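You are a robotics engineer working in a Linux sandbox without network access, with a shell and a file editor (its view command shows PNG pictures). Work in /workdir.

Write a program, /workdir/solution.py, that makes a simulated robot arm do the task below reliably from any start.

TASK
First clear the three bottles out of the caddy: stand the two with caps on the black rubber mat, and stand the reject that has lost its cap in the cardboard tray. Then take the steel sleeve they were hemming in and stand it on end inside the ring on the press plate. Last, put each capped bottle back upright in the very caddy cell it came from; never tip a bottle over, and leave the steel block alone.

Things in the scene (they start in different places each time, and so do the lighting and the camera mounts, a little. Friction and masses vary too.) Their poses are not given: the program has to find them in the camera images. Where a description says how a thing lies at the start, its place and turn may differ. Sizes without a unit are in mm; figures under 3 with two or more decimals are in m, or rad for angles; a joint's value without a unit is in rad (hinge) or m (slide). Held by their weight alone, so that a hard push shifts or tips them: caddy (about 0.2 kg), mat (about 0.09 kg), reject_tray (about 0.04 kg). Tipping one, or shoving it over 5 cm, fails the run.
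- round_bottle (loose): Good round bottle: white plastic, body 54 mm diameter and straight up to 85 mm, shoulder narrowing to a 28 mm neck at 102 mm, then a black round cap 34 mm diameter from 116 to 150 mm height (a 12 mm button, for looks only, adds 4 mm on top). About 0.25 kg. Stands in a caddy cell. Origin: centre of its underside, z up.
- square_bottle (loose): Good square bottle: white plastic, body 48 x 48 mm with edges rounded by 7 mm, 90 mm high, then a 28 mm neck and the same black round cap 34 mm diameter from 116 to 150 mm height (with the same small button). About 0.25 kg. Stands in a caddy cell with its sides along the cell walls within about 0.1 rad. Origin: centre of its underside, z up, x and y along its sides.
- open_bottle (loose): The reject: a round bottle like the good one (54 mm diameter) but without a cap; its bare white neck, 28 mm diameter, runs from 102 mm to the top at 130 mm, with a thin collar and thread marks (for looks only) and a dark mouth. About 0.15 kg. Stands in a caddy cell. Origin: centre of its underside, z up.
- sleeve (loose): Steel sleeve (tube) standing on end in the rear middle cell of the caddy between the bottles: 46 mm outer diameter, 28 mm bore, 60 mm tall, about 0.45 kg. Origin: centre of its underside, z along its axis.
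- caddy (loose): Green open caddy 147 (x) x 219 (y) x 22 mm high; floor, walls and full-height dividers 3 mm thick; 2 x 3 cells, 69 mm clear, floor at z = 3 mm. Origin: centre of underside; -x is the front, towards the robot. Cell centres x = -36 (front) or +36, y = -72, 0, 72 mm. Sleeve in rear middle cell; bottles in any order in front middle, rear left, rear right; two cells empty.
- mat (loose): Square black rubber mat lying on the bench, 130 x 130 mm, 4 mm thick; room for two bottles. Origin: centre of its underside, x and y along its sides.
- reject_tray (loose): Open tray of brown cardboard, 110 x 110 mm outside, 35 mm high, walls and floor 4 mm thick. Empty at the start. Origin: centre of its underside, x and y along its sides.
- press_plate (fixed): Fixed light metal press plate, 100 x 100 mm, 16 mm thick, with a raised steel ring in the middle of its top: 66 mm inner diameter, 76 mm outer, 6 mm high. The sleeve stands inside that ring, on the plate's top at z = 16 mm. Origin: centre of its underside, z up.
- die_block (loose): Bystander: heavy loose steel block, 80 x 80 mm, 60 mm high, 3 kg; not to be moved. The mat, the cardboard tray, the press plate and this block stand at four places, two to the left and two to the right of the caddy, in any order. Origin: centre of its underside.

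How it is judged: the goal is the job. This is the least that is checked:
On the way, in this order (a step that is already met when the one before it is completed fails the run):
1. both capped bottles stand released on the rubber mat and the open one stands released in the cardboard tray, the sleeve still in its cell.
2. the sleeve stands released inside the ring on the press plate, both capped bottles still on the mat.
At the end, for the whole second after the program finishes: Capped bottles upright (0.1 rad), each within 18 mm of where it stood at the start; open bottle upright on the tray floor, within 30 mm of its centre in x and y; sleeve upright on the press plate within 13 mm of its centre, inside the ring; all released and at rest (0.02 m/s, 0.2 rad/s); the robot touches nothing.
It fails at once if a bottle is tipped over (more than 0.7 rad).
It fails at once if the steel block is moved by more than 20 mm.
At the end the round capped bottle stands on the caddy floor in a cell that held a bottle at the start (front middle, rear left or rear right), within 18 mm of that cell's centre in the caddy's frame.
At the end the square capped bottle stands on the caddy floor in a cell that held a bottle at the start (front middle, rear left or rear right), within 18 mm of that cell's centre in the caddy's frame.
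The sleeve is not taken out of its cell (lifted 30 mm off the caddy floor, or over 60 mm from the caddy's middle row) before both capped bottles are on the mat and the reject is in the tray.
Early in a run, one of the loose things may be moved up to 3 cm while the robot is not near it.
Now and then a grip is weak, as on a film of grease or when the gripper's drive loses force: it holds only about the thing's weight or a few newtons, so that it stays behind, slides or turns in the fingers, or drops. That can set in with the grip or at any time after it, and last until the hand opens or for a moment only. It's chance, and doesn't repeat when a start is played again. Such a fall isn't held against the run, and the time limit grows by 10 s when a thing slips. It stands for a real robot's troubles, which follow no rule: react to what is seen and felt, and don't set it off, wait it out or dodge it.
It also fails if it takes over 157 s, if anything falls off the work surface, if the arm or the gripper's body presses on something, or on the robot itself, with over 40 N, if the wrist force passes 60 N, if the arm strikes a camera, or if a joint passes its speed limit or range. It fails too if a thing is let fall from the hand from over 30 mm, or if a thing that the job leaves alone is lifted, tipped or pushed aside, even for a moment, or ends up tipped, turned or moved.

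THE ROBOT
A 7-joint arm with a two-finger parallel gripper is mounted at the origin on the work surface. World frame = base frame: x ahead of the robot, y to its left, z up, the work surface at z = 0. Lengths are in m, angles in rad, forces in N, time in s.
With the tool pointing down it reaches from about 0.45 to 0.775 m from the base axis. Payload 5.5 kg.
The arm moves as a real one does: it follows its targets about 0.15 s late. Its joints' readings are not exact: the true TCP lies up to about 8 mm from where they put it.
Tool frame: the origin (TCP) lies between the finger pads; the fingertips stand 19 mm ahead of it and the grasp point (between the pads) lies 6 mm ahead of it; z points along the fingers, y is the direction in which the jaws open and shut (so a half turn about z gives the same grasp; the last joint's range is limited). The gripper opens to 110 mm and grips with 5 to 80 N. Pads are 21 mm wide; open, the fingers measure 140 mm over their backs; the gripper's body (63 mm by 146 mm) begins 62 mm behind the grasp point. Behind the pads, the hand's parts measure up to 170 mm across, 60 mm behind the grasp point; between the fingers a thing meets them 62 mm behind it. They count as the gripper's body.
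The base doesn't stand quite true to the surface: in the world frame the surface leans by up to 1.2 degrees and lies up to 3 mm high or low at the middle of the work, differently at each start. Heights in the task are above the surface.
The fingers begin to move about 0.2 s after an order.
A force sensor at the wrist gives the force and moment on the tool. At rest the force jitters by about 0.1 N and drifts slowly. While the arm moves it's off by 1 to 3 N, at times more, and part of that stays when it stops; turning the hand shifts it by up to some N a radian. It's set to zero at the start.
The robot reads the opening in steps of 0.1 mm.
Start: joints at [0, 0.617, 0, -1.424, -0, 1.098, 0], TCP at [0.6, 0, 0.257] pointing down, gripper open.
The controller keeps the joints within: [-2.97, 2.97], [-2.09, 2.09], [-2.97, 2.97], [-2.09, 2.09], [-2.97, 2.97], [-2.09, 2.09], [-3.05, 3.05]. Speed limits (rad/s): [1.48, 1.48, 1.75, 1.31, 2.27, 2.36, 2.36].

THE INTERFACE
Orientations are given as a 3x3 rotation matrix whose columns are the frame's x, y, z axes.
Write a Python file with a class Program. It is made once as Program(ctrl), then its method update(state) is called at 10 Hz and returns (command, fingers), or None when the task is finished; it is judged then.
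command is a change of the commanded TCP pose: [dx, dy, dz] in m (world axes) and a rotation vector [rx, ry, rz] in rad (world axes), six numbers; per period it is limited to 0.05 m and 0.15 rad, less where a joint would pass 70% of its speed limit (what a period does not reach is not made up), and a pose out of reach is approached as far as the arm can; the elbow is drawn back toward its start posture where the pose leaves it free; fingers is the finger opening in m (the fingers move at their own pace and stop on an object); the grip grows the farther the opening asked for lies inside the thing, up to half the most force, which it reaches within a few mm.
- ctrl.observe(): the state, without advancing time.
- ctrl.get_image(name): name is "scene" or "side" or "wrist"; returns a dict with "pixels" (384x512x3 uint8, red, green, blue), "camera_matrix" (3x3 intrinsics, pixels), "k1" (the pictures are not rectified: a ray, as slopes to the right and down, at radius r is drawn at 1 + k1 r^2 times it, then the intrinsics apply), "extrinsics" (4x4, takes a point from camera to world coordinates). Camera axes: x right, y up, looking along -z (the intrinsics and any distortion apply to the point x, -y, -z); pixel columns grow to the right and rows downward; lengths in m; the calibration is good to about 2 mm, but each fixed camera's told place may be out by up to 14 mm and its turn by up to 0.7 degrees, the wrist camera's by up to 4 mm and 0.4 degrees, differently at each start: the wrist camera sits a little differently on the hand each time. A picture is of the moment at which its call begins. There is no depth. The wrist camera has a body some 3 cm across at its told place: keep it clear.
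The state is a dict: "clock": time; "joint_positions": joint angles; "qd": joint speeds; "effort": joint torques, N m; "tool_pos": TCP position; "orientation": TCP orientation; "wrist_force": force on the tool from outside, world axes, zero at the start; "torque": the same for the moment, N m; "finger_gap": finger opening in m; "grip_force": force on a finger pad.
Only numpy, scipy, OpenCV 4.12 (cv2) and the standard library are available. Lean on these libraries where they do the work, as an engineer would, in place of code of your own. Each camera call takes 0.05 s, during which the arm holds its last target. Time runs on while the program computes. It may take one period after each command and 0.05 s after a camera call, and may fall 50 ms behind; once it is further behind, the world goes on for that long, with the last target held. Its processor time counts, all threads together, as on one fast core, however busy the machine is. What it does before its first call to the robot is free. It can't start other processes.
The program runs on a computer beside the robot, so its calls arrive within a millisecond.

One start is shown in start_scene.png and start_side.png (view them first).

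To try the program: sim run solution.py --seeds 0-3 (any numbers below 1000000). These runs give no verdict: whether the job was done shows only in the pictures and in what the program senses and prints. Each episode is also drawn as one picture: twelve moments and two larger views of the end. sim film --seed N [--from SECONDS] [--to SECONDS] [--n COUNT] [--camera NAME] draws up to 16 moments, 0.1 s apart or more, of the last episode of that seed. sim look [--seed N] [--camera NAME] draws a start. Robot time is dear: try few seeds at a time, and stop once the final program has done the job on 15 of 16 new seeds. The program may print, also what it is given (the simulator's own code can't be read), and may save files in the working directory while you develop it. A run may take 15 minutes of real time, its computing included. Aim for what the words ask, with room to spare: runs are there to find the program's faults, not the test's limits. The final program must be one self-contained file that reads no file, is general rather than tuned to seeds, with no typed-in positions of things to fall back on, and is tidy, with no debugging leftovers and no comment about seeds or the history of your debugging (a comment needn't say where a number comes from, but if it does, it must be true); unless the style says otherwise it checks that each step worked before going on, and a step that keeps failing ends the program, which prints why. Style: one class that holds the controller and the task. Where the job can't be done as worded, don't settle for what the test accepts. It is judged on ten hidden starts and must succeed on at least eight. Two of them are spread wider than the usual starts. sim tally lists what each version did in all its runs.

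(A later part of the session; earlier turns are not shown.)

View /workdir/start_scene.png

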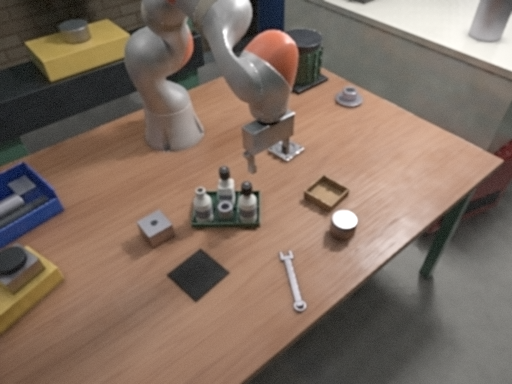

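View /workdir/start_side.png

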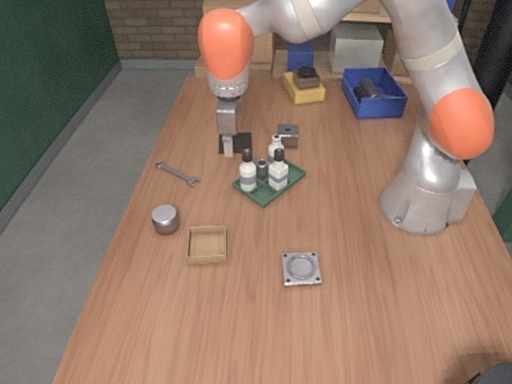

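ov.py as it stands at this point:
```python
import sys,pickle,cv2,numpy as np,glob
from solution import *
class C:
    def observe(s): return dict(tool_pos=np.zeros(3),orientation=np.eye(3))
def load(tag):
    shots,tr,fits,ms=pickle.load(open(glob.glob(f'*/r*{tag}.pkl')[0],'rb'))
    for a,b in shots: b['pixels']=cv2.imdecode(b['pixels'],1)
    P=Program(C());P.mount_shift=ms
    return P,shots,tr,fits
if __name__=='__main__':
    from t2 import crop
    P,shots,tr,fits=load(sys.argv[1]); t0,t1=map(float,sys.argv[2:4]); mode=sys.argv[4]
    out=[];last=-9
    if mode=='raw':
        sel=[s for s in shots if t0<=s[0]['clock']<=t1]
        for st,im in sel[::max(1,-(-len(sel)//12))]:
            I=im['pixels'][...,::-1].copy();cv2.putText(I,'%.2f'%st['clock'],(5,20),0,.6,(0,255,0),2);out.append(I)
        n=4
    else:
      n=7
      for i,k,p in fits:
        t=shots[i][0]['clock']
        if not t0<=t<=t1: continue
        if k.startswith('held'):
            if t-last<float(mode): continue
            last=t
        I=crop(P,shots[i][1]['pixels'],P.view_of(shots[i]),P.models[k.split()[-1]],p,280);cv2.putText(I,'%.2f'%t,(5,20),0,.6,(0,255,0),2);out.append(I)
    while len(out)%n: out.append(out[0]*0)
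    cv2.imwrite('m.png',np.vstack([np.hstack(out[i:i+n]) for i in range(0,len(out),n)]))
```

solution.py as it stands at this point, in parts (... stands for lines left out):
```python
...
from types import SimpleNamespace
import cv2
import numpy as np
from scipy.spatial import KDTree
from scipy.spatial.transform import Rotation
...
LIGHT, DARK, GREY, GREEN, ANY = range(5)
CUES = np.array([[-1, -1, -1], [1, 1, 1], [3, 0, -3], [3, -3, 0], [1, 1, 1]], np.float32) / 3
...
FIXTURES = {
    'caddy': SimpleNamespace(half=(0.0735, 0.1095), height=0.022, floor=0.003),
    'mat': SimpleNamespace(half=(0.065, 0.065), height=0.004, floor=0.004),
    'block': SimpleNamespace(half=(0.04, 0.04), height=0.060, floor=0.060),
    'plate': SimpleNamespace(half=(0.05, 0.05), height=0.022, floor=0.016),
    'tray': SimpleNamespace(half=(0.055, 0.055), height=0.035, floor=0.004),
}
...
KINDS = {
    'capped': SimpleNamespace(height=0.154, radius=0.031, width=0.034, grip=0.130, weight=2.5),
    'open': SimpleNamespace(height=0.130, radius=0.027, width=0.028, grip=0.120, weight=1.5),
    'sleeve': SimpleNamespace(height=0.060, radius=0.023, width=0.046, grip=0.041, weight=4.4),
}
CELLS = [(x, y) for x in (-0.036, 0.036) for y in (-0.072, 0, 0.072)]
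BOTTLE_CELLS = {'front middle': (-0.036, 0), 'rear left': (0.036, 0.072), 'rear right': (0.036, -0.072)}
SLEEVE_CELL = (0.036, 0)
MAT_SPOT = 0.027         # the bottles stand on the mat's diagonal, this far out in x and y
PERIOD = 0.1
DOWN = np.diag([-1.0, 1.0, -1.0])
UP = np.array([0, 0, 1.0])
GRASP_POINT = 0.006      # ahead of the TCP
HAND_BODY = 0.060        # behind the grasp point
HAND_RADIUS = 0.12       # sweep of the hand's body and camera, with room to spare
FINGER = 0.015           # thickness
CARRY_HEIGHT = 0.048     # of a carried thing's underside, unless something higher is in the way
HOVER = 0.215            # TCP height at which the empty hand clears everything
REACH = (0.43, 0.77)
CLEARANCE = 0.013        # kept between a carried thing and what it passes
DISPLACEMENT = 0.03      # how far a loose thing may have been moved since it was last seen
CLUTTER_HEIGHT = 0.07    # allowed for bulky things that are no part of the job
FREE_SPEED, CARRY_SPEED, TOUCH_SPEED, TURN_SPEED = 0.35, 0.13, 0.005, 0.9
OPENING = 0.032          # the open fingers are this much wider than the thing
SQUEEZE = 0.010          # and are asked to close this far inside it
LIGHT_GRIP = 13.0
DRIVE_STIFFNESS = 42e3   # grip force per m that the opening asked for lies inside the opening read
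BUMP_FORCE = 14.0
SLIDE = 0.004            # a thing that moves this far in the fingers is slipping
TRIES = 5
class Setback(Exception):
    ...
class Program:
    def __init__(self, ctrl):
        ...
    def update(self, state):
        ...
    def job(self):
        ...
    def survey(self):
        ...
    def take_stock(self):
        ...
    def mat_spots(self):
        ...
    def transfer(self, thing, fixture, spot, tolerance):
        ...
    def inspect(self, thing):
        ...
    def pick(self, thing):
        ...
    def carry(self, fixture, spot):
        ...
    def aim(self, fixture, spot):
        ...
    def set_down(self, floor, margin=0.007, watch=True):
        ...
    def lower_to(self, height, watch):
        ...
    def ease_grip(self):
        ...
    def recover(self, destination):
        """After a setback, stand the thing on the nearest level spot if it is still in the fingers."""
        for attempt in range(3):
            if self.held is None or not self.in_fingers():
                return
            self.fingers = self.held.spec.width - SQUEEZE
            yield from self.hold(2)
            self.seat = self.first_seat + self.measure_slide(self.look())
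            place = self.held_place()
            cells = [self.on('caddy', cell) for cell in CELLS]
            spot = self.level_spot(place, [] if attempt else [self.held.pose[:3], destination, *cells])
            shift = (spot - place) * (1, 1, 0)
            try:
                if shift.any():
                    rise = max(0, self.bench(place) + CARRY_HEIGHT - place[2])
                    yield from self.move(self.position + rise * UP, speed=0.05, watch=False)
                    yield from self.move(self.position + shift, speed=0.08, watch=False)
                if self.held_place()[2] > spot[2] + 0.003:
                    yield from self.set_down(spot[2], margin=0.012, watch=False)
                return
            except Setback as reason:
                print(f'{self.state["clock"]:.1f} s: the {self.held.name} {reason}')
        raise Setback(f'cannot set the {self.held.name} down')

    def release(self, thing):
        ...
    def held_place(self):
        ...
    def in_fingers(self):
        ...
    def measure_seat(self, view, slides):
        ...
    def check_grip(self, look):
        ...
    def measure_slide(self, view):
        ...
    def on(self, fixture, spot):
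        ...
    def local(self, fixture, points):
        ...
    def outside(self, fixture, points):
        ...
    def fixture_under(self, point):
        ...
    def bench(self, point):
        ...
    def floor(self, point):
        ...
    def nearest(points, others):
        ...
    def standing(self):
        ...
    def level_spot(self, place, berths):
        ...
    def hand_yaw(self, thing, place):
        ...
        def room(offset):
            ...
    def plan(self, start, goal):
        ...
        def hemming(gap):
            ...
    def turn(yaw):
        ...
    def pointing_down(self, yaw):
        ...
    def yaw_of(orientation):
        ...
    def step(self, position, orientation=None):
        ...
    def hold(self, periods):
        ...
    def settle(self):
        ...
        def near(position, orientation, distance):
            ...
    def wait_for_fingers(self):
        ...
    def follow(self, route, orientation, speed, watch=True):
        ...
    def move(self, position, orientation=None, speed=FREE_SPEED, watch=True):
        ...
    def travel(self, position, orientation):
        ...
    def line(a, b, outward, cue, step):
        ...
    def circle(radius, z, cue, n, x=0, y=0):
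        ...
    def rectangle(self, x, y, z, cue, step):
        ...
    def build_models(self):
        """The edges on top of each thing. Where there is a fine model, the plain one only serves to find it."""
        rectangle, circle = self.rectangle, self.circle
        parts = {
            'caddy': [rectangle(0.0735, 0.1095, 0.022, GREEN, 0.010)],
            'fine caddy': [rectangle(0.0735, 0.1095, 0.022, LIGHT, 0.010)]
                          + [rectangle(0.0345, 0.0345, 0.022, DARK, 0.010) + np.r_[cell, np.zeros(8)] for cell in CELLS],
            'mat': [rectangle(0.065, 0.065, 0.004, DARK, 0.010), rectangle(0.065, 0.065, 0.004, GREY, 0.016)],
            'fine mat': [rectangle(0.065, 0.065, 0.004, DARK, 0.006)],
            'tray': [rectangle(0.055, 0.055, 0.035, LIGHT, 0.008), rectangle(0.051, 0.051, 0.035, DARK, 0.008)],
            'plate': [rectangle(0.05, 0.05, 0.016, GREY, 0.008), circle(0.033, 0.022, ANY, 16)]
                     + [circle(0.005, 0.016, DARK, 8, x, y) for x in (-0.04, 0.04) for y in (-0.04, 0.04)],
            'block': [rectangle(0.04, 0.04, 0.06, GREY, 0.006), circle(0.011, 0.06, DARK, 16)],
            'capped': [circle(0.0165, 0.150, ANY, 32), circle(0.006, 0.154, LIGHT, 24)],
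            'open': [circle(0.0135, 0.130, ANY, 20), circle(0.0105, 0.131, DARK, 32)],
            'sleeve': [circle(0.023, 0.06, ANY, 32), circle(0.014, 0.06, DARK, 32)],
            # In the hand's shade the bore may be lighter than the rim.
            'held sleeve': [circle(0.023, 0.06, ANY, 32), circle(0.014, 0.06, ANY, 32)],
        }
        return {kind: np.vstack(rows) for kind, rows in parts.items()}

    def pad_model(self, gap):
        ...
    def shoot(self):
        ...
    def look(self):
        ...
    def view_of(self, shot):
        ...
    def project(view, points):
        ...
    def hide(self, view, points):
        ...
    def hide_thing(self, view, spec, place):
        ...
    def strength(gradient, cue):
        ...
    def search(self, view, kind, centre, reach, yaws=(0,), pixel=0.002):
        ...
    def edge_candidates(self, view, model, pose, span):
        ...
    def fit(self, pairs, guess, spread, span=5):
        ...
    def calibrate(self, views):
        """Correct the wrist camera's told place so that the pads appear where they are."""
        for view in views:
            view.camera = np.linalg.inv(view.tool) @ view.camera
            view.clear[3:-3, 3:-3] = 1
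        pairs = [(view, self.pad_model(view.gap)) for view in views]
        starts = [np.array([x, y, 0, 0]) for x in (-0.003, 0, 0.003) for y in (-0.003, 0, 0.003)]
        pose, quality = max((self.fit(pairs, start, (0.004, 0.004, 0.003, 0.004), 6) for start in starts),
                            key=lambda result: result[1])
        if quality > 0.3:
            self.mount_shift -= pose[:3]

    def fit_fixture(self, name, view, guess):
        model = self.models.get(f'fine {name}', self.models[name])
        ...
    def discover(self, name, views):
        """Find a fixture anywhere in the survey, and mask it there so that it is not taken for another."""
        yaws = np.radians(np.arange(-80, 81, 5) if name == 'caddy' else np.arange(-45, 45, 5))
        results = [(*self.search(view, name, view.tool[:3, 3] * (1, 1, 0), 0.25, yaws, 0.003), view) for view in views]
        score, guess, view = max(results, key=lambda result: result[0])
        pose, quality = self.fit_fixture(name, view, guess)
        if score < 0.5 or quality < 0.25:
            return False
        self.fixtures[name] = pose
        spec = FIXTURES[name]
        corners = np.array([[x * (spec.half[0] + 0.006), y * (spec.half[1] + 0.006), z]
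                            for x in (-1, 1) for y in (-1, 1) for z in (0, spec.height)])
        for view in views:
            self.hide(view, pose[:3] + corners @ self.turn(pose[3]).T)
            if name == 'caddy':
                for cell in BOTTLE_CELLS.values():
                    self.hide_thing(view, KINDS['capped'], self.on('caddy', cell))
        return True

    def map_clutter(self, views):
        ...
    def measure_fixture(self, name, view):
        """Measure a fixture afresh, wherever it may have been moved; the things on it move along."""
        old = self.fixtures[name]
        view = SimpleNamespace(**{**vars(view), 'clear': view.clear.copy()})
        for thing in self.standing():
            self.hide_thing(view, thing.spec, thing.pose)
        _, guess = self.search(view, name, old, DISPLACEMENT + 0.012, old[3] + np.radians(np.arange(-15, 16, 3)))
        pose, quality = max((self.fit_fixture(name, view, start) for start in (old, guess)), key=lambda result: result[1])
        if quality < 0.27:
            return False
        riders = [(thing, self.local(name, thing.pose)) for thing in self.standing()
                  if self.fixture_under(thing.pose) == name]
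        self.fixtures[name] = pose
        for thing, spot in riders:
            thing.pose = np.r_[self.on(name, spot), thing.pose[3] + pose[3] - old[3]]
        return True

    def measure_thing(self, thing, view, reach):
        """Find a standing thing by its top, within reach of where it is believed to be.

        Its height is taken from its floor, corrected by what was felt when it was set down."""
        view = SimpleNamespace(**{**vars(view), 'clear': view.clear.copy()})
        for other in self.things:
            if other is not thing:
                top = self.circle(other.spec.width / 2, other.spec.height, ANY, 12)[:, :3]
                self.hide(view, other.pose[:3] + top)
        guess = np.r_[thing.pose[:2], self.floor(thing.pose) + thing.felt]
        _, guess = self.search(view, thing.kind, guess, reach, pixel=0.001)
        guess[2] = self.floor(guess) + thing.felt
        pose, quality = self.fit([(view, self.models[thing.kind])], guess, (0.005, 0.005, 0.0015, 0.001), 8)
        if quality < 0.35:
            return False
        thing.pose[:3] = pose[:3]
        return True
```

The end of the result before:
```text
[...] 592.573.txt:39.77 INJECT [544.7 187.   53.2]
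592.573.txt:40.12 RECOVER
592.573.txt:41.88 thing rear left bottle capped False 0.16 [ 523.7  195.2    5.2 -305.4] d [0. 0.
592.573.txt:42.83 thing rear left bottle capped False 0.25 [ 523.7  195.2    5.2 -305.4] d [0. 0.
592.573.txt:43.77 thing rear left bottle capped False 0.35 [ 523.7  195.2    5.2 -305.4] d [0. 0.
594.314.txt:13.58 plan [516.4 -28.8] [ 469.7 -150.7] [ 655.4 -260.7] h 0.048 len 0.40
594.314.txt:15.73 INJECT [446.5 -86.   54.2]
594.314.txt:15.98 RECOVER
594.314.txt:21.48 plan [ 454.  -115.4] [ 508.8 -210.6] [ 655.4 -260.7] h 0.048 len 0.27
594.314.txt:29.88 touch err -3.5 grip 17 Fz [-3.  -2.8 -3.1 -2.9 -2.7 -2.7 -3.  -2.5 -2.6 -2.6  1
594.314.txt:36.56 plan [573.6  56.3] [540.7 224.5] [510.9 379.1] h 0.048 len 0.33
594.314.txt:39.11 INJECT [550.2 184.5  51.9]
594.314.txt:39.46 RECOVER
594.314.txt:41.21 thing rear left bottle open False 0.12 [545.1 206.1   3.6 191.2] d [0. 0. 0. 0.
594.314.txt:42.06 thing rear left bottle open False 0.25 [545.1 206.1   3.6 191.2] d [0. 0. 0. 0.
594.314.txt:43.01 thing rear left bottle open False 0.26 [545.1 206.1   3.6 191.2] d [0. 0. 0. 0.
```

```bash
cd /workdir; python3 ov.py 592.573 39 44 raw; mv m.png m0.png; python3 ov.py 594.314 38.5 44 raw; python3 -c "
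import cv2,numpy as np
cv2.imwrite('m.png',np.vstack([cv2.imread('m0.png'),cv2.imread('m.png')]))"; sim film --seed 13 --from 39.6 --to 41.1 --n 16 --camera side;  sim film --seed 14 --from 39.0 --to 40.5 --n 16 --camera side
```

View /workdir/m.png

```text
picture: /workdir/pics/part_2_13.png
picture: /workdir/pics/part_3_14.png
```

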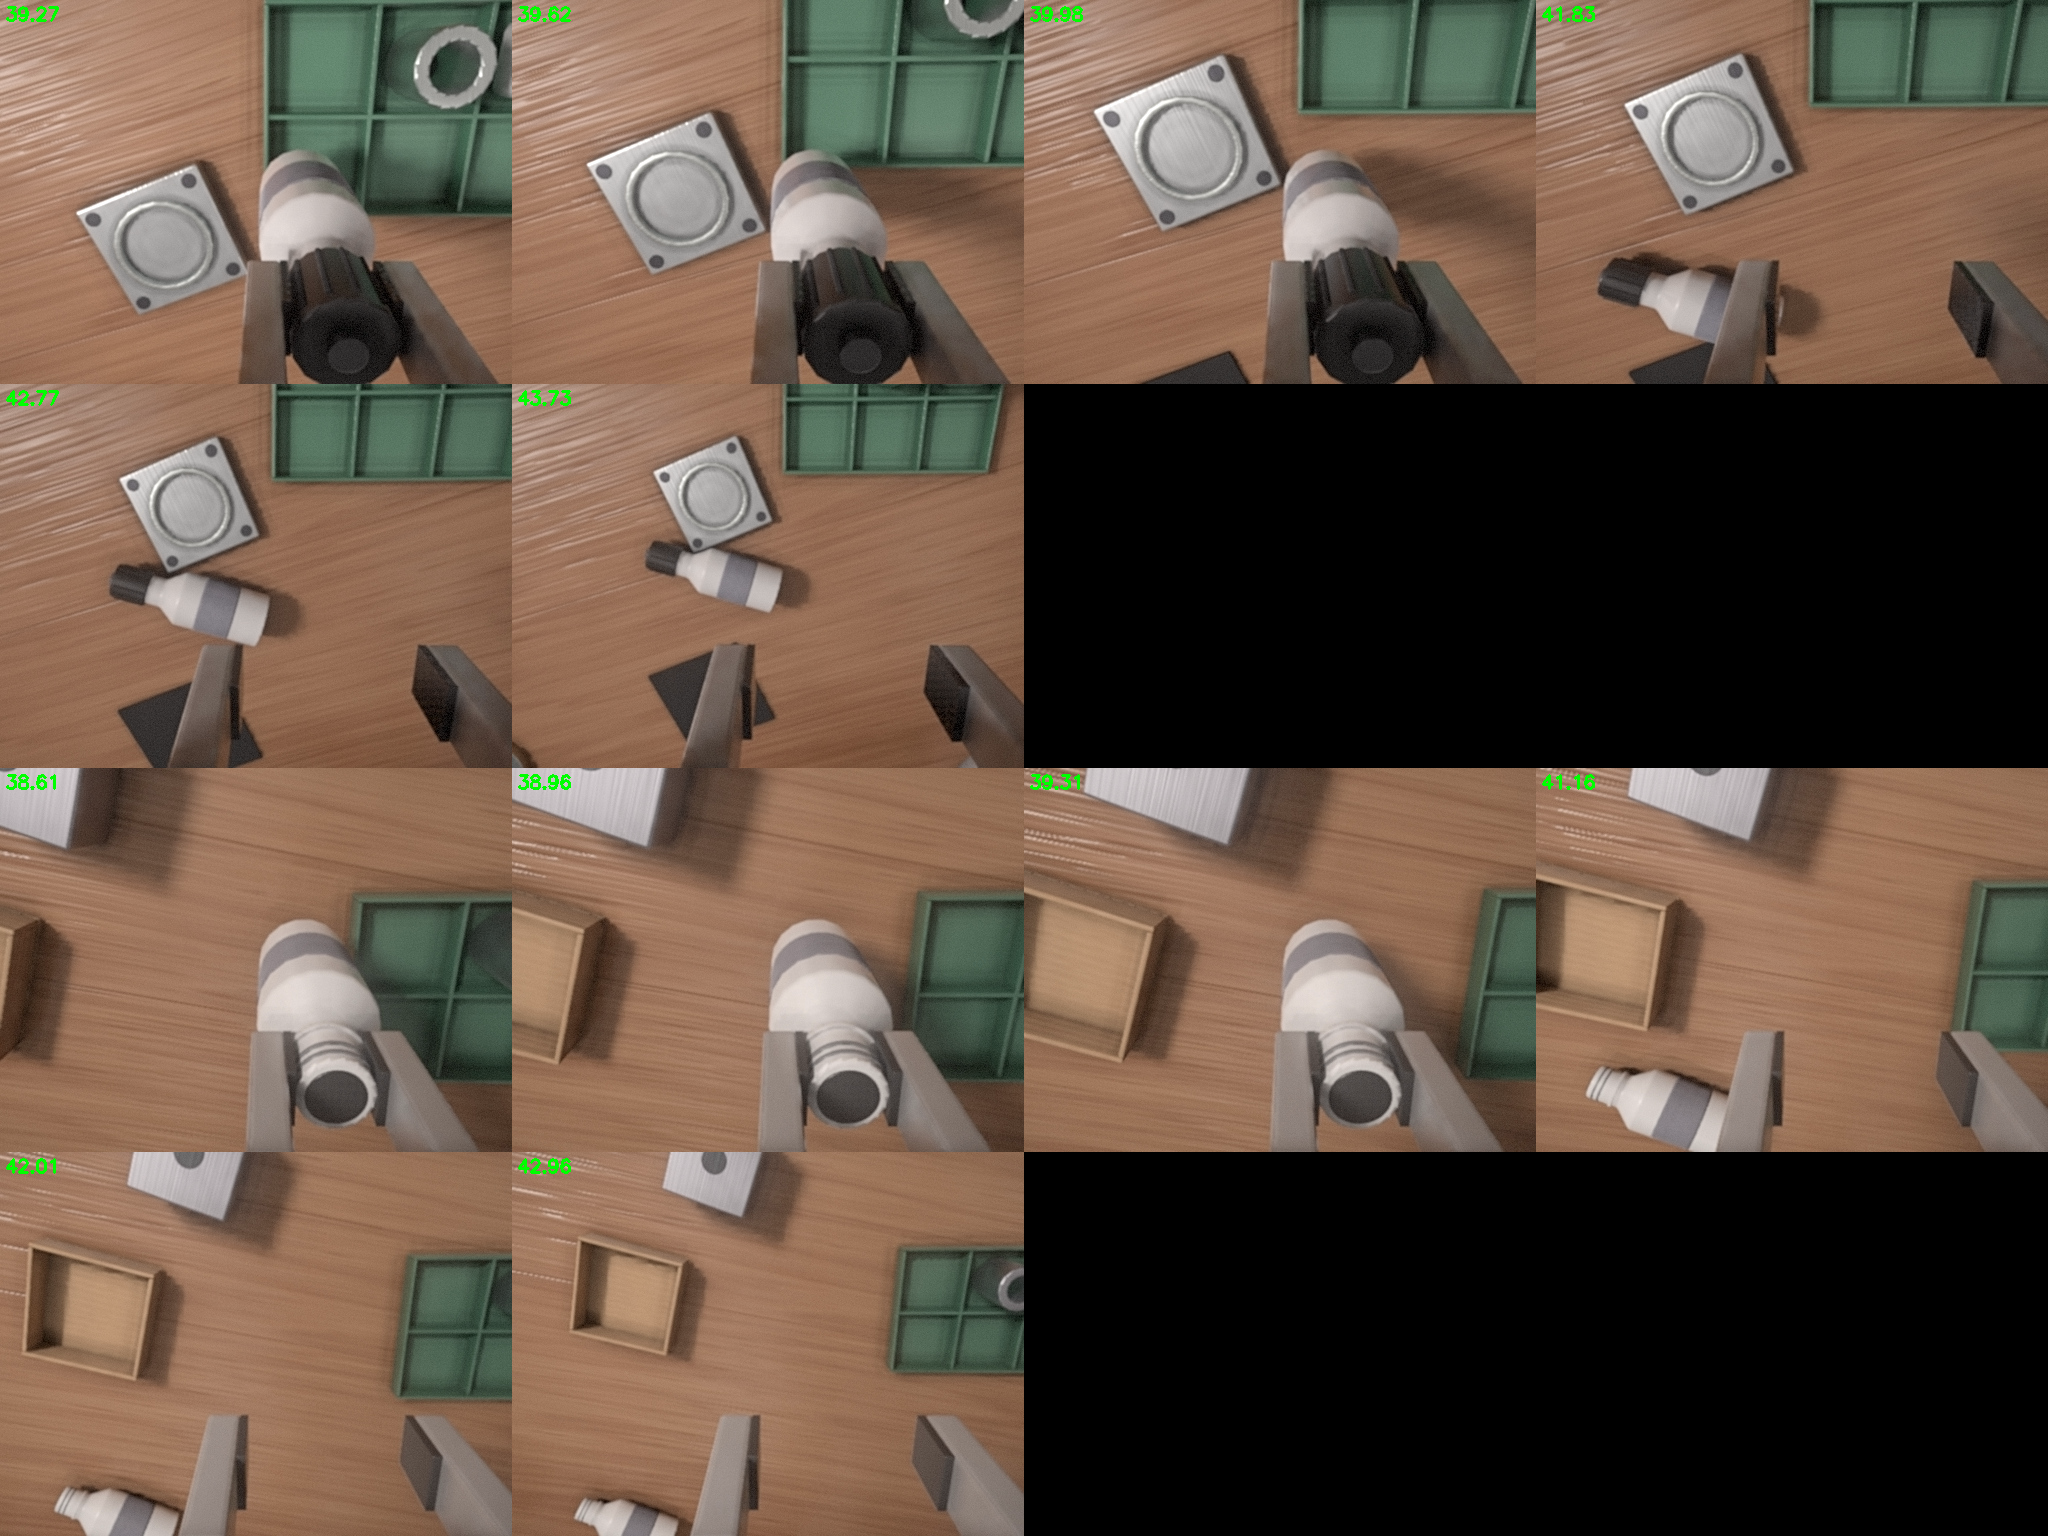

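```bash
cd /workdir; grep -h " thing .* True" old/*.txt data/*.txt | sed -E 's/.* (capped|open|sleeve) True ([0-9.]+).*/\1 \2/' | sort -k1,1 -k2,2n | awk '{if(c[$1]++<3)print}'; python3 - <<'E'
s=open('solution.py').read()
def rep(a,b):
    global s
    assert s.count(a)==1,a
    s=s.replace(a,b)
rep("CARRY_HEIGHT = 0.048","CARRY_HEIGHT = 0.041")
rep("0.35, 0.13, 0.005","0.35, 0.11, 0.005")
rep("if quality < 0.35:","if quality < 0.4:")
rep("self.bench(place) + CARRY_HEIGHT - place[2])","self.bench(place) + FIXTURES['tray'].height + CLEARANCE - place[2])")
open('solution.py','w').write(s)
E
sed -n 1,470p solution.py; awk 'length>120{print FILENAME":"FNR": "length}' solution.py; python3 -m pyflakes solution.py 2>&1 | head
```

```text
capped 0.45
capped 0.48
capped 0.49
open 0.6
open 0.62
open 0.63
sleeve 0.46
sleeve 0.46
sleeve 0.48
"""Clear three bottles out of a caddy, stand the sleeve on the press plate, put the capped bottles back.

Everything is measured with the wrist camera, by fitting edge models of the things to its pictures.
Each thing and each destination is measured again from right above, so that the arm's own position
error cancels. Things are carried low, watched in the fingers, and set down by feel.
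A pose is (x, y, z, yaw) of a thing's underside, in the frame of the arm's readings.
"""
from types import SimpleNamespace

import cv2
import numpy as np
from scipy.spatial import KDTree
from scipy.spatial.transform import Rotation

# Edge cues. Inside its edge a face is lighter, darker, greyer, greener or just different;
# CUES holds the mix of red, green and blue that rises on the way out.
LIGHT, DARK, GREY, GREEN, ANY = range(5)
CUES = np.array([[-1, -1, -1], [1, 1, 1], [3, 0, -3], [3, -3, 0], [1, 1, 1]], np.float32) / 3

# Fixtures: half sizes, overall height, height of the floor that a thing stands on.
FIXTURES = {
    'caddy': SimpleNamespace(half=(0.0735, 0.1095), height=0.022, floor=0.003),
    'mat': SimpleNamespace(half=(0.065, 0.065), height=0.004, floor=0.004),
    'block': SimpleNamespace(half=(0.04, 0.04), height=0.060, floor=0.060),
    'plate': SimpleNamespace(half=(0.05, 0.05), height=0.022, floor=0.016),
    'tray': SimpleNamespace(half=(0.055, 0.055), height=0.035, floor=0.004),
}
# Things to move: overall height, radius, width and height of the grip, weight.
KINDS = {
    'capped': SimpleNamespace(height=0.154, radius=0.031, width=0.034, grip=0.130, weight=2.5),
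    'open': SimpleNamespace(height=0.130, radius=0.027, width=0.028, grip=0.120, weight=1.5),
    'sleeve': SimpleNamespace(height=0.060, radius=0.023, width=0.046, grip=0.041, weight=4.4),
}
CELLS = [(x, y) for x in (-0.036, 0.036) for y in (-0.072, 0, 0.072)]
BOTTLE_CELLS = {'front middle': (-0.036, 0), 'rear left': (0.036, 0.072), 'rear right': (0.036, -0.072)}
SLEEVE_CELL = (0.036, 0)
MAT_SPOT = 0.027         # the bottles stand on the mat's diagonal, this far out in x and y

PERIOD = 0.1
DOWN = np.diag([-1.0, 1.0, -1.0])
UP = np.array([0, 0, 1.0])
GRASP_POINT = 0.006      # ahead of the TCP
HAND_BODY = 0.060        # behind the grasp point
HAND_RADIUS = 0.12       # sweep of the hand's body and camera, with room to spare
FINGER = 0.015           # thickness
CARRY_HEIGHT = 0.041     # of a carried thing's underside, unless something higher is in the way
HOVER = 0.215            # TCP height at which the empty hand clears everything
REACH = (0.43, 0.77)
CLEARANCE = 0.013        # kept between a carried thing and what it passes
DISPLACEMENT = 0.03      # how far a loose thing may have been moved since it was last seen
CLUTTER_HEIGHT = 0.07    # allowed for bulky things that are no part of the job
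FREE_SPEED, CARRY_SPEED, TOUCH_SPEED, TURN_SPEED = 0.35, 0.11, 0.005, 0.9
OPENING = 0.032          # the open fingers are this much wider than the thing
SQUEEZE = 0.010          # and are asked to close this far inside it
LIGHT_GRIP = 13.0
DRIVE_STIFFNESS = 42e3   # grip force per m that the opening asked for lies inside the opening read
BUMP_FORCE = 14.0
SLIDE = 0.004            # a thing that moves this far in the fingers is slipping
TRIES = 5


class Setback(Exception):
    """A step did not work; the message says why."""


class Program:
    def __init__(self, ctrl):
        cv2.setNumThreads(1)
        self.ctrl = ctrl
        self.models = self.build_models()
        self.state = ctrl.observe()
        self.position = np.array(self.state['tool_pos'])         # as commanded
        self.orientation = np.array(self.state['orientation'])
        self.fingers = 0.11
        self.mount_shift = np.zeros(3)    # correction of the wrist camera's place, tool frame
        self.fixtures = {}                # name: pose
        self.things = []
        self.clutter = self.bulky_clutter = np.empty((0, 2))
        self.held = None
        self.last_held_at = None          # where its underside was when it was last felt in the fingers
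        self.grip_gap = None              # the opening on the held thing
        self.seat = None                  # the held thing's underside, tool frame
        self.first_seat = None            # the same when it was gripped
        self.first_sight = None           # and as the camera saw it then, with the quality of that fit
        self.steps = self.job()

    def update(self, state):
        self.state = state
        try:
            return next(self.steps, None)
        except Setback as reason:
            print(f'Stopped at {state["clock"]:.1f} s: {reason}')
            return None

    # ------------------------------------------------------------------ the task

    def job(self):
        yield from self.survey()
        bottles, sleeve = yield from self.take_stock()
        spots = self.mat_spots()
        for bottle in bottles:
            if bottle.kind == 'open':
                yield from self.transfer(bottle, 'tray', (0, 0), 0.018)
            else:
                yield from self.transfer(bottle, 'mat', spots.pop(), 0.009)
        yield from self.transfer(sleeve, 'plate', (0, 0), 0.009)
        for bottle in reversed(bottles):
            if bottle.kind == 'capped':
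                yield from self.transfer(bottle, 'caddy', bottle.cell, 0.010)
        print(f'Done at {self.state["clock"]:.1f} s')

    def survey(self):
        """Sweep the wrist camera over the bench, correct its mount, and find the fixtures."""
        shots, missing = [], None
        for radius, azimuths in ((0.55, (0.78, 0.3, -0.18, -0.66)), (0.50, (-0.9, -0.42, 0.06, 0.54, 1.0))):
            for azimuth in azimuths:
                orientation = self.turn(azimuth) @ Rotation.from_euler('y', -0.24).as_matrix() @ DOWN
                yield from self.travel(self.turn(azimuth) @ (radius, 0, 0.46), orientation)
                shots.append(self.shoot())
            self.calibrate([self.view_of(shot) for shot in shots])
            views = [self.view_of(shot) for shot in shots]
            missing = [name for name in FIXTURES if not self.discover(name, views)]
            if not missing:
                self.map_clutter(views)
                return
        raise Setback(f'cannot find the {" and the ".join(missing)}')

    def take_stock(self):
        """Look into the caddy and tell the reject from the capped bottles."""
        for height in (0.30, 0.36, 0.33):
            caddy = self.fixtures['caddy']
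            yield from self.travel(self.on('caddy', (-0.02, 0)) + height * UP, self.pointing_down(caddy[3]))
            view = self.look()
            if not self.measure_fixture('caddy', view):
                continue
            scores = np.array([[self.search(view, kind, self.on('caddy', cell), 0.014, pixel=0.001)[0]
                                for kind in ('open', 'capped')] for cell in BOTTLE_CELLS.values()])
            reject = (scores[:, 0] - scores[:, 1]).argmax()
            stock = [(f'{name} bottle', 'open' if i == reject else 'capped', cell)
                     for i, (name, cell) in enumerate(BOTTLE_CELLS.items())] + [('sleeve', 'sleeve', SLEEVE_CELL)]
            things = [SimpleNamespace(name=name, kind=kind, spec=KINDS[kind], cell=cell, felt=0.0,
                                      pose=np.r_[self.on('caddy', cell), self.fixtures['caddy'][3]])
                      for name, kind, cell in stock]
            if all(self.measure_thing(thing, view, 0.014) for thing in things):
                self.things = things
                return things[:3], things[3]
        raise Setback('cannot make out two capped bottles, an open one and the sleeve in the caddy')

    def mat_spots(self):
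        """The two spots on the diagonal that lies least along the jaws; the one nearer the caddy first."""
        jaws = self.turn(self.fixtures['caddy'][3] - self.fixtures['mat'][3])[:2, 1]
        spot = MAT_SPOT * min(np.array([[1, 1], [1, -1]]), key=lambda diagonal: abs(diagonal @ jaws))
        return sorted((spot, -spot), key=lambda s: np.linalg.norm(self.on('mat', s) - self.fixtures['caddy'][:3]))

    def transfer(self, thing, fixture, spot, tolerance):
        """Move a thing to a spot on a fixture, until it is seen standing there."""
        for tries_left in range(TRIES, -1, -1):
            yield from self.inspect(thing)
            if np.linalg.norm(self.local(fixture, thing.pose) - spot) < tolerance:
                print(f'{self.state["clock"]:.1f} s: the {thing.name} is in place ({fixture})')
                return
            if tries_left:
                try:
                    yield from self.pick(thing)
                    yield from self.carry(fixture, spot)
                    yield from self.aim(fixture, spot)
                    yield from self.set_down(self.on(fixture, spot)[2])
                except Setback as reason:
                    print(f'{self.state["clock"]:.1f} s: the {thing.name} {reason}')
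                    yield from self.recover(self.on(fixture, spot))
                yield from self.release(thing)
        raise Setback(f'the {thing.name} is not in place ({fixture}) after {TRIES} tries')

    def inspect(self, thing):
        """Hover over a thing and measure it, along with the fixture that it stands on.

        If it is not where it should be, look from higher up and farther round."""
        self.fingers = thing.spec.width + OPENING
        rises = [0, 0.07, 0.14]
        rise = rises.pop(0)
        for _ in range(6):
            above = np.r_[thing.pose[:2], self.bench(thing.pose) + HOVER + rise]
            yield from self.travel(above, self.pointing_down(self.hand_yaw(thing, thing.pose)))
            view = self.look()
            fixture = self.fixture_under(thing.pose)
            if fixture:
                self.measure_fixture(fixture, view)
            if self.measure_thing(thing, view, 0.045 + 0.6 * rise):
                if rise == 0 and np.linalg.norm(thing.pose[:2] - above[:2]) < 0.012:
                    return
                rise = 0
            elif rises:
                rise = rises.pop(0)
            else:
                break
        raise Setback(f'cannot see the {thing.name} standing upright')

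    def pick(self, thing):
        """Grip the thing below, and lift it a little to see that it comes along."""
        spec = thing.spec
        grasp = thing.pose[:3] + (spec.grip + GRASP_POINT) * UP
        yield from self.move(np.r_[grasp[:2], thing.pose[2] + spec.height + 0.03], speed=0.15)
        yield from self.move(grasp, speed=0.10)
        yield from self.settle()
        self.fingers = spec.width - SQUEEZE
        yield from self.wait_for_fingers()
        if abs(self.state['finger_gap'] - spec.width) > 0.004:
            raise Setback(f'is not between the pads (opening {self.state["finger_gap"] * 1000:.0f} mm)')
        self.held, self.grip_gap, thing.felt = thing, self.state['finger_gap'], 0.0
        # The jaws centre the thing along the tool's y.
        self.seat = self.first_seat = (thing.pose[:3] - self.state['tool_pos']) @ self.orientation * (1, 0, 1)
        self.last_held_at = self.held_place()
        self.first_sight = self.measure_seat(self.look(), np.arange(-0.004, 0.005, 0.002))
        yield from self.move(self.position + 0.012 * UP, speed=0.03)
        yield from self.hold(2)
        self.check_grip(look=True)

    def carry(self, fixture, spot):
        """Take the held thing over the spot, as low as the things on the way allow."""
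        goal = self.on(fixture, spot)
        path, height = self.plan(self.held_place()[:2], goal[:2])
        route = np.c_[path, [self.bench(point) + height for point in path]] - self.orientation @ self.seat
        yaw = self.fixtures['caddy'][3] if fixture == 'caddy' else self.hand_yaw(self.held, goal)
        yield from self.move(route[0], speed=0.07)
        yield from self.follow(route, self.pointing_down(yaw), CARRY_SPEED)

    def aim(self, fixture, spot):
        """Measure the fixture past the held thing, and bring the thing exactly over the spot."""
        for _ in range(4):
            yield from self.settle()
            view = self.check_grip(look=True)
            if not self.measure_fixture(fixture, view):
                yield from self.move(self.position + 0.03 * UP, speed=0.07)
                continue
            error = (self.on(fixture, spot) - self.held_place()) * (1, 1, 0)
            yield from self.move(self.position + error, speed=0.05)
            if np.linalg.norm(error) < 0.008:
                return
        raise Setback(f'cannot be lined up with the {fixture}')

    def set_down(self, floor, margin=0.007, watch=True):
        """Lower the held thing until the wrist feels it stand on a floor within margin of this height.

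        The last stretch is made with a light grip, which yields if the thing lands early."""
        yield from self.lower_to(floor + 0.026, watch)
        yield from self.ease_grip()
        yield from self.lower_to(floor + margin, watch)
        yield from self.settle()
        touching = self.state['wrist_force'][2] + 0.5 * self.held.spec.weight + 1
        while self.held_place()[2] > floor - margin - 0.005:
            self.check_grip(look=False)
            yield from self.step(self.position - TOUCH_SPEED * PERIOD * UP)
            if self.state['wrist_force'][2] > touching:
                yield from self.step(np.r_[self.position[:2], self.state['tool_pos'][2]])
                if self.state['wrist_force'][2] > touching:
                    self.held.felt = self.held_place()[2] - floor
                    return
        # A weak grip lets the thing slide back up before the wrist feels much; the inspection will tell.
        print(f'{self.state["clock"]:.1f} s: the {self.held.name} went down without a firm touch')

    def lower_to(self, height, watch):
        drop = (self.position + self.orientation @ self.seat)[2] - height
        if drop > 0:
            yield from self.move(self.position - drop * UP, speed=0.06, watch=watch)

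    def ease_grip(self):
        if self.state['grip_force'] > LIGHT_GRIP:
            self.fingers = self.state['finger_gap'] - LIGHT_GRIP / DRIVE_STIFFNESS
            yield from self.hold(3)
            self.fingers += 1.4 * max(0, self.state['grip_force'] - LIGHT_GRIP) / DRIVE_STIFFNESS

    def recover(self, destination):
        """After a setback, stand the thing on the nearest level spot if it is still in the fingers."""
        for attempt in range(3):
            if self.held is None or not self.in_fingers():
                return
            self.fingers = self.held.spec.width - SQUEEZE
            yield from self.hold(2)
            self.seat = self.first_seat + self.measure_slide(self.look())
            place = self.held_place()
            cells = [self.on('caddy', cell) for cell in CELLS]
            spot = self.level_spot(place, [] if attempt else [self.held.pose[:3], destination, *cells])
            shift = (spot - place) * (1, 1, 0)
            try:
                if shift.any():
                    rise = max(0, self.bench(place) + FIXTURES['tray'].height + CLEARANCE - place[2])
                    yield from self.move(self.position + rise * UP, speed=0.05, watch=False)
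                    yield from self.move(self.position + shift, speed=0.08, watch=False)
                if self.held_place()[2] > spot[2] + 0.003:
                    yield from self.set_down(spot[2], margin=0.012, watch=False)
                return
            except Setback as reason:
                print(f'{self.state["clock"]:.1f} s: the {self.held.name} {reason}')
        raise Setback(f'cannot set the {self.held.name} down')

    def release(self, thing):
        """Open the hand, note where the thing should now stand, and rise clear."""
        if self.held is not None:
            place, self.held = self.last_held_at, None
            thing.pose = np.r_[place[:2], self.floor(place), self.yaw_of(self.orientation)]
        self.fingers = thing.spec.width + OPENING
        yield from self.wait_for_fingers()
        clear = max(self.position[2], self.bench(self.position) + HOVER)
        yield from self.move(np.r_[self.position[:2], clear], speed=0.15)

    # ------------------------------------------------------------------ the held thing

    def held_place(self):
        return self.state['tool_pos'] + np.array(self.state['orientation']) @ self.seat

    def in_fingers(self):
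        return self.state['finger_gap'] > self.grip_gap - 0.003 and self.state['grip_force'] > 0.1

    def measure_seat(self, view, slides):
        """Fit the held thing's top, starting this far down from where it was gripped.

        Returns its underside in the tool frame, and the quality of the fit."""
        origin, axes = view.tool[:3, 3], view.tool[:3, :3]
        kind = 'held sleeve' if self.held.kind == 'sleeve' else self.held.kind
        pairs = [(SimpleNamespace(**{**vars(view), 'clear': view.past_hand}), self.models[kind])]
        pose, quality = max((self.fit(pairs, np.r_[origin + axes @ self.first_seat - slide * UP, 0],
                                      (0.001, 0.001, 0.005, 0.001)) for slide in slides), key=lambda result: result[1])
        return (pose[:3] - origin) @ axes, quality

    def check_grip(self, look):
        """Raise a Setback if the held thing is gone or slipping; return the picture, if one is taken."""
        if not self.in_fingers():
            raise Setback('slipped out of the fingers')
        self.last_held_at = self.held_place()
        if not look:
            return None
        view = self.look()
        slide = self.measure_slide(view)
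        if np.linalg.norm(slide) > SLIDE:
            raise Setback(f'slid {np.linalg.norm(slide) * 1000:.0f} mm in the fingers')
        return view

    def measure_slide(self, view):
        """How far the held thing has moved in the tool frame; zero unless the picture clearly says otherwise."""
        first, first_quality = self.first_sight
        unmoved = first[2] - self.first_seat[2]
        seat, quality = self.measure_seat(view, [unmoved])
        if quality < 0.7 * first_quality:
            moved, better = self.measure_seat(view, unmoved + np.arange(0.003, 0.034, 0.003))
            if better > 1.4 * quality:
                seat, quality = moved, better
        return seat - first if quality > max(0.25, 0.55 * first_quality) else np.zeros(3)

    # ------------------------------------------------------------------ the map

    def on(self, fixture, spot):
        """The point of a fixture's floor at this x and y of its own frame."""
        pose = self.fixtures[fixture]
        return pose[:3] + self.turn(pose[3]) @ (*spot, FIXTURES[fixture].floor)

    def local(self, fixture, points):
        pose = self.fixtures[fixture]
        return (points[..., :2] - pose[:2]) @ self.turn(pose[3])[:2, :2]

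    def outside(self, fixture, points):
        """Distance from a fixture's footprint; negative within it."""
        excess = np.abs(self.local(fixture, points)) - FIXTURES[fixture].half
        return np.linalg.norm(np.maximum(excess, 0), axis=-1) + np.minimum(excess.max(-1), 0)

    def fixture_under(self, point):
        return next((name for name in self.fixtures if self.outside(name, point) < 0), None)

    def bench(self, point):
        """Height of the bench, from a plane through the fixtures, drawn slightly towards level."""
        poses = np.array(list(self.fixtures.values()))
        mean = poses.mean(0)
        slope = np.linalg.lstsq(np.vstack([(poses - mean)[:, :2], 0.2 * np.eye(2)]),
                                np.r_[(poses - mean)[:, 2], 0, 0], rcond=None)[0]
        return mean[2] + (point[:2] - mean[:2]) @ slope

    def floor(self, point):
        fixture = self.fixture_under(point)
        return self.on(fixture, (0, 0))[2] if fixture else self.bench(point)

    @staticmethod
    def nearest(points, others):
        """Distance in x and y from each point to the nearest of the others; infinite beyond 0.2 m."""
        return KDTree(others).query(points[..., :2], distance_upper_bound=0.2)[0]

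    def standing(self):
        return [thing for thing in self.things if thing is not self.held]

    def level_spot(self, place, berths):
        """The nearest place with room for the held thing: on the open bench, or one of the berths given."""
        radius = self.held.spec.radius
        axis = np.arange(-30, 31) * 0.005
        bench = place[:2] + np.stack(np.meshgrid(axis, axis), -1).reshape(-1, 2)
        free = self.nearest(bench, self.clutter) > radius + 0.01
        for name in self.fixtures:
            free &= self.outside(name, bench) > radius + 0.01 + (0 if name in ('caddy', 'plate') else DISPLACEMENT)
        spots = np.vstack([bench[free], *(berth[:2] for berth in berths), np.empty((0, 2))])
        if not len(spots):
            raise Setback(f'there is no room to set the {self.held.name} down')
        lines = place[:2] + np.linspace(0.2, 1, 9)[:, None, None] * (spots - place[:2])
        distance = np.linalg.norm(spots - place[:2], axis=1)
        faults = (self.outside('block', lines).min(0) < radius + 0.005).astype(int)
        faults += np.abs(np.linalg.norm(spots, axis=1) - np.mean(REACH)) > np.ptp(REACH) / 2 + 0.01
        for thing in self.standing():
            faults += self.nearest(lines, thing.pose[None, :2]).min(0) < radius + thing.spec.radius - 0.002
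        best = (distance + faults).argmin()
        return np.r_[spots[best] if distance[best] > 0.005 else place[:2], self.floor(spots[best])]

    def hand_yaw(self, thing, place):
        """Bottles keep their turn in the hand. At the low sleeve, the hand is turned clear of its neighbours."""
        if thing.kind != 'sleeve':
            return thing.pose[3]
        fingers = np.array([[0, -0.05, 0], [0, 0.05, 0]])
        body_and_camera = np.array([[0, -0.055, 0], [0, 0, 0], [0, 0.055, 0], [0.05, 0.02, 0], [0.085, 0.02, 0]])
        bottles = np.array([other.pose[:2] for other in self.things if other is not thing])
        radial = np.arctan2(place[1], place[0])

        def room(offset):
            turn = self.turn(radial + offset)
            gaps = [self.outside(name, place[:3] + fingers @ turn.T).min() - 0.01 for name in ('block', 'tray')]
            gaps.append(self.nearest(place[:3] + body_and_camera @ turn.T, bottles).min() - 0.06)
            return min(*gaps, 0.03) - 0.002 * abs(offset)

        return radial + max(np.linspace(-1.6, 1.6, 17), key=room)

    def plan(self, start, goal):
        """Choose a curve for the held thing; return it with its height above the bench.

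        The best is short, low and over the open bench, where a thing that falls can land upright."""
        spec = self.held.spec
        handles = np.array([length * self.turn(angle)[:2, 0] for length in (0.06, 0.16, 0.30)
                            for angle in np.arange(12) * np.pi / 6])
        t = np.linspace(0, 1, 30)[:, None]
        curves = ((1 - t) ** 3 * start + 3 * (1 - t) ** 2 * t * (start + handles)[:, None, None]
                  + 3 * (1 - t) * t ** 2 * (goal + handles)[:, None] + t ** 3 * goal).reshape(-1, len(t), 2)
        from_start, from_goal = (np.linalg.norm(curves - end, axis=-1) for end in (start, goal))

        def hemming(gap):
            """An end of the curve may lie close by a tall thing; there it is enough to draw away from it."""
            allowed = np.minimum(gap[:, :1] + 0.3 * from_start, gap[:, -1:] + 0.3 * from_goal) - 0.001
            return gap < np.minimum(CLEARANCE, allowed)

        obstacles = [(self.outside(name, curves) < spec.radius + DISPLACEMENT + CLEARANCE, FIXTURES[name].height)
                     for name in ('block', 'tray')]
        obstacles.append((hemming(self.nearest(curves, self.bulky_clutter) - spec.radius - 0.015), CLUTTER_HEIGHT))
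        for thing in self.standing():
            gap = self.nearest(curves, thing.pose[None, :2]) - thing.spec.radius
            top = thing.spec.height + FIXTURES['mat'].floor
            obstacles.append((hemming(gap - max(spec.radius, spec.width / 2 + FINGER)), top))
            obstacles.append((gap < HAND_RADIUS, top - spec.grip - HAND_BODY))
        height = np.full(len(curves), CARRY_HEIGHT)
        for met, top in obstacles:
            height = np.where(met.any(1), np.maximum(height, top + CLEARANCE), height)
        radius = np.linalg.norm(curves, axis=-1)
        beyond = np.maximum(0, np.maximum(REACH[0] - radius, radius - REACH[1])).max(1)
        steps = np.diff(curves, axis=1)
        bend = np.abs(np.diff(np.unwrap(np.arctan2(steps[..., 1], steps[..., 0])))).sum(1)
        uneven = np.min([self.nearest(curves, self.clutter)]
                        + [self.outside(name, curves) for name in self.fixtures], axis=0) < spec.radius
        length = (np.linalg.norm(steps, axis=-1) * (1 + uneven[:, 1:] + uneven[:, :-1])).sum(1)
        best = (length + 0.02 * bend + 6 * height + 50 * beyond).argmin()
        return curves[best], height[best]

    # ------------------------------------------------------------------ motion

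    @staticmethod
    def turn(yaw):
        c, s = np.cos(yaw), np.sin(yaw)
        return np.array([[c, -s, 0], [s, c, 0], [0, 0, 1]])

    def pointing_down(self, yaw):
solution.py:574: 121
solution.py:783: 122
```

```bash
cd /workdir; python3 - <<'E'
import re
s=open('solution.py').read()
def rep(a,b):
    global s
    assert s.count(a)==1,a
    s=s.replace(a,b)
rep('''class Setback(Exception):
    """A step did not work; the message says why."""


class Program:
''','''class Program:
    """The task is a generator that yields one command a period. A step that fails raises RuntimeError."""

''')
s=s.replace("Raise a Setback if","Raise if").replace("Setback","RuntimeError")
rep("        if quality < 0.4:\n","        if quality < 0.32:\n")
rep("""        handles = np.array([length * self.turn(angle)[:2, 0] for length in (0.06, 0.16, 0.30)
                            for angle in np.arange(12) * np.pi / 6])""","""        handles = np.array([(0, 0)] + [length * self.turn(angle)[:2, 0] for length in (0.06, 0.16, 0.30)
                                       for angle in np.arange(12) * np.pi / 6])""")
rep("height of the floor that a thing stands on.","height of the floor that a thing stands on,\n# and the least search score that counts as finding it.")
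for n,v in (('floor=0.003','0.5'),('floor=0.060','0.62'),('floor=0.016','0.62'),('height=0.004, floor=0.004','0.6'),('height=0.035, floor=0.004','0.5')):
    rep(n+")",n+f", score={v})")
rep("score < 0.5 or","score < FIXTURES[name].score or")
rep("""            self.mount_shift -= pose[:3]
""","""            self.mount_shift -= pose[:3]
        else:
            print('The finger pads cannot be made out; the wrist camera is taken to sit as told')
""")
rep("""        rises = [0, 0.07, 0.14]
        rise = rises.pop(0)
""","""        rise, rises = 0, [0.07, 0.14]
""")
rep("shots, missing = [], None","shots = []")
rep("""+ [rectangle(0.0345, 0.0345, 0.022, DARK, 0.010) + np.r_[cell, np.zeros(8)] for cell in CELLS],""",
"""+ [rectangle(0.0345, 0.0345, 0.022, DARK, 0.010) + np.r_[cell, np.zeros(8)]
                             for cell in CELLS],""")
rep("""        pose, quality = max((self.fit_fixture(name, view, start) for start in (old, guess)), key=lambda result: result[1])""",
"""        pose, quality = max((self.fit_fixture(name, view, start) for start in (old, guess)),
                            key=lambda result: result[1])""")
rep("""        # A weak grip lets""","""        # A weak grip lets""")
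rep('''    def ease_grip(self):
''','''    def ease_grip(self):
        """Slacken to about LIGHT_GRIP in two steps; the second makes up for the pads springing back."""
''')
open('solution.py','w').write(s)
E
awk 'length>120{print FILENAME":"FNR": "length}' solution.py; sim run solution.py --seeds 100-107
```

```text
seed 100: ran (110.9 s, 1.35 s of it while the program computed)
  peaks (forces smoothed over 0.04 s; joint_speed as a share of its limit): {'wrist_N': 18.33, 'joint_speed': 0.51}
  printed:
    25.1 s: the front middle bottle is in place (mat)
    42.8 s: the rear left bottle is in place (tray)
    59.5 s: the rear right bottle is in place (mat)
    74.9 s: the sleeve is in place (plate)
    92.5 s: the rear right bottle is in place (caddy)
    109.5 s: the front middle bottle is in place (caddy)
    Done at 109.5 s
seed 101: ran (105.69 s, 0.79 s of it while the program computed)
  peaks (forces smoothed over 0.04 s; joint_speed as a share of its limit): {'wrist_N': 18.95, 'joint_speed': 0.39}
  printed:
    24.8 s: the front middle bottle is in place (mat)
    44.3 s: the rear left bottle is in place (tray)
    59.8 s: the rear right bottle is in place (mat)
    74.9 s: the sleeve is in place (plate)
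    89.8 s: the rear right bottle is in place (caddy)
    104.3 s: the front middle bottle is in place (caddy)
    Done at 104.3 s
seed 102: ran (110.59 s, 1.64 s of it while the program computed)
  peaks (forces smoothed over 0.04 s; joint_speed as a share of its limit): {'wrist_N': 21.99, 'joint_speed': 0.68}
  printed:
    25.1 s: the front middle bottle is in place (mat)
    30.0 s: the rear left bottle slid 8 mm in the fingers
    47.5 s: the rear left bottle is in place (tray)
    61.8 s: the rear right bottle is in place (mat)
    77.7 s: the sleeve is in place (plate)
    93.0 s: the rear right bottle is in place (caddy)
    109.2 s: the front middle bottle is in place (caddy)
    Done at 109.2 s
seed 103: ran (109.95 s, 1.35 s of it while the program computed)
  peaks (forces smoothed over 0.04 s; joint_speed as a share of its limit): {'wrist_N': 24.07, 'joint_speed': 0.61}
  printed:
    26.7 s: the front middle bottle is in place (tray)
    43.4 s: the rear left bottle is in place (mat)
    60.0 s: the rear right bottle is in place (mat)
    75.6 s: the sleeve is in place (plate)
    92.2 s: the rear right bottle is in place (caddy)
    108.6 s: the rear left bottle is in place (caddy)
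    Done at 108.6 s
seed 104: ran (120.67 s, 0.82 s of it while the program computed)
  peaks (forces smoothed over 0.04 s; joint_speed as a share of its limit): {'wrist_N': 22.45, 'joint_speed': 0.43}
  printed:
    25.7 s: the front middle bottle is in place (mat)
    45.7 s: the rear left bottle is in place (mat)
    61.6 s: the rear right bottle is in place (tray)
    66.9 s: the sleeve slid 11 mm in the fingers
    82.8 s: the sleeve is in place (plate)
    101.4 s: the rear left bottle is in place (caddy)
    119.3 s: the front middle bottle is in place (caddy)
    Done at 119.3 s
seed 105: ran (116.4 s, 0.65 s of it while the program computed)
  peaks (forces smoothed over 0.04 s; joint_speed as a share of its limit): {'wrist_N': 17.07, 'joint_speed': 0.39}
  printed:
    25.6 s: the front middle bottle is in place (mat)
    44.8 s: the rear left bottle is in place (mat)
    63.5 s: the rear right bottle is in place (tray)
    78.3 s: the sleeve is in place (plate)
    96.5 s: the rear left bottle is in place (caddy)
    115.0 s: the front middle bottle is in place (caddy)
    Done at 115.0 s
seed 106: ran (103.09 s, 1.24 s of it while the program computed)
  peaks (forces smoothed over 0.04 s; joint_speed as a share of its limit): {'wrist_N': 20.16, 'joint_speed': 0.48}
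  printed:
    23.9 s: the front middle bottle is in place (mat)
    39.1 s: the rear left bottle is in place (mat)
    55.8 s: the rear right bottle is in place (tray)
    71.5 s: the sleeve is in place (plate)
    86.7 s: the rear left bottle is in place (caddy)
    101.7 s: the front middle bottle is in place (caddy)
    Done at 101.7 s
seed 107: ran (109.45 s, 1.8 s of it while the program computed)
  peaks (forces smoothed over 0.04 s; joint_speed as a share of its limit): {'wrist_N': 15.73, 'joint_speed': 0.4}
  printed:
    25.2 s: the front middle bottle is in place (mat)
    44.0 s: the rear left bottle is in place (tray)
    58.2 s: the rear right bottle is in place (mat)
    63.4 s: the sleeve slid 7 mm in the fingers
    78.2 s: the sleeve is in place (plate)
    92.5 s: the rear right bottle is in place (caddy)
    108.1 s: the front middle bottle is in place (caddy)
    Done at 108.1 s
seed 100 drawn, picture: /workdir/pics/film_33_100.png
seed 101 drawn, picture: /workdir/pics/film_33_101.png
seed 102 drawn, picture: /workdir/pics/film_33_102.png
seed 103 drawn, picture: /workdir/pics/film_33_103.png
seed 104 drawn, picture: /workdir/pics/film_33_104.png
seed 105 drawn, picture: /workdir/pics/film_33_105.png
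seed 106 drawn, picture: /workdir/pics/film_33_106.png
seed 107 drawn, picture: /workdir/pics/film_33_107.png
8 run
```

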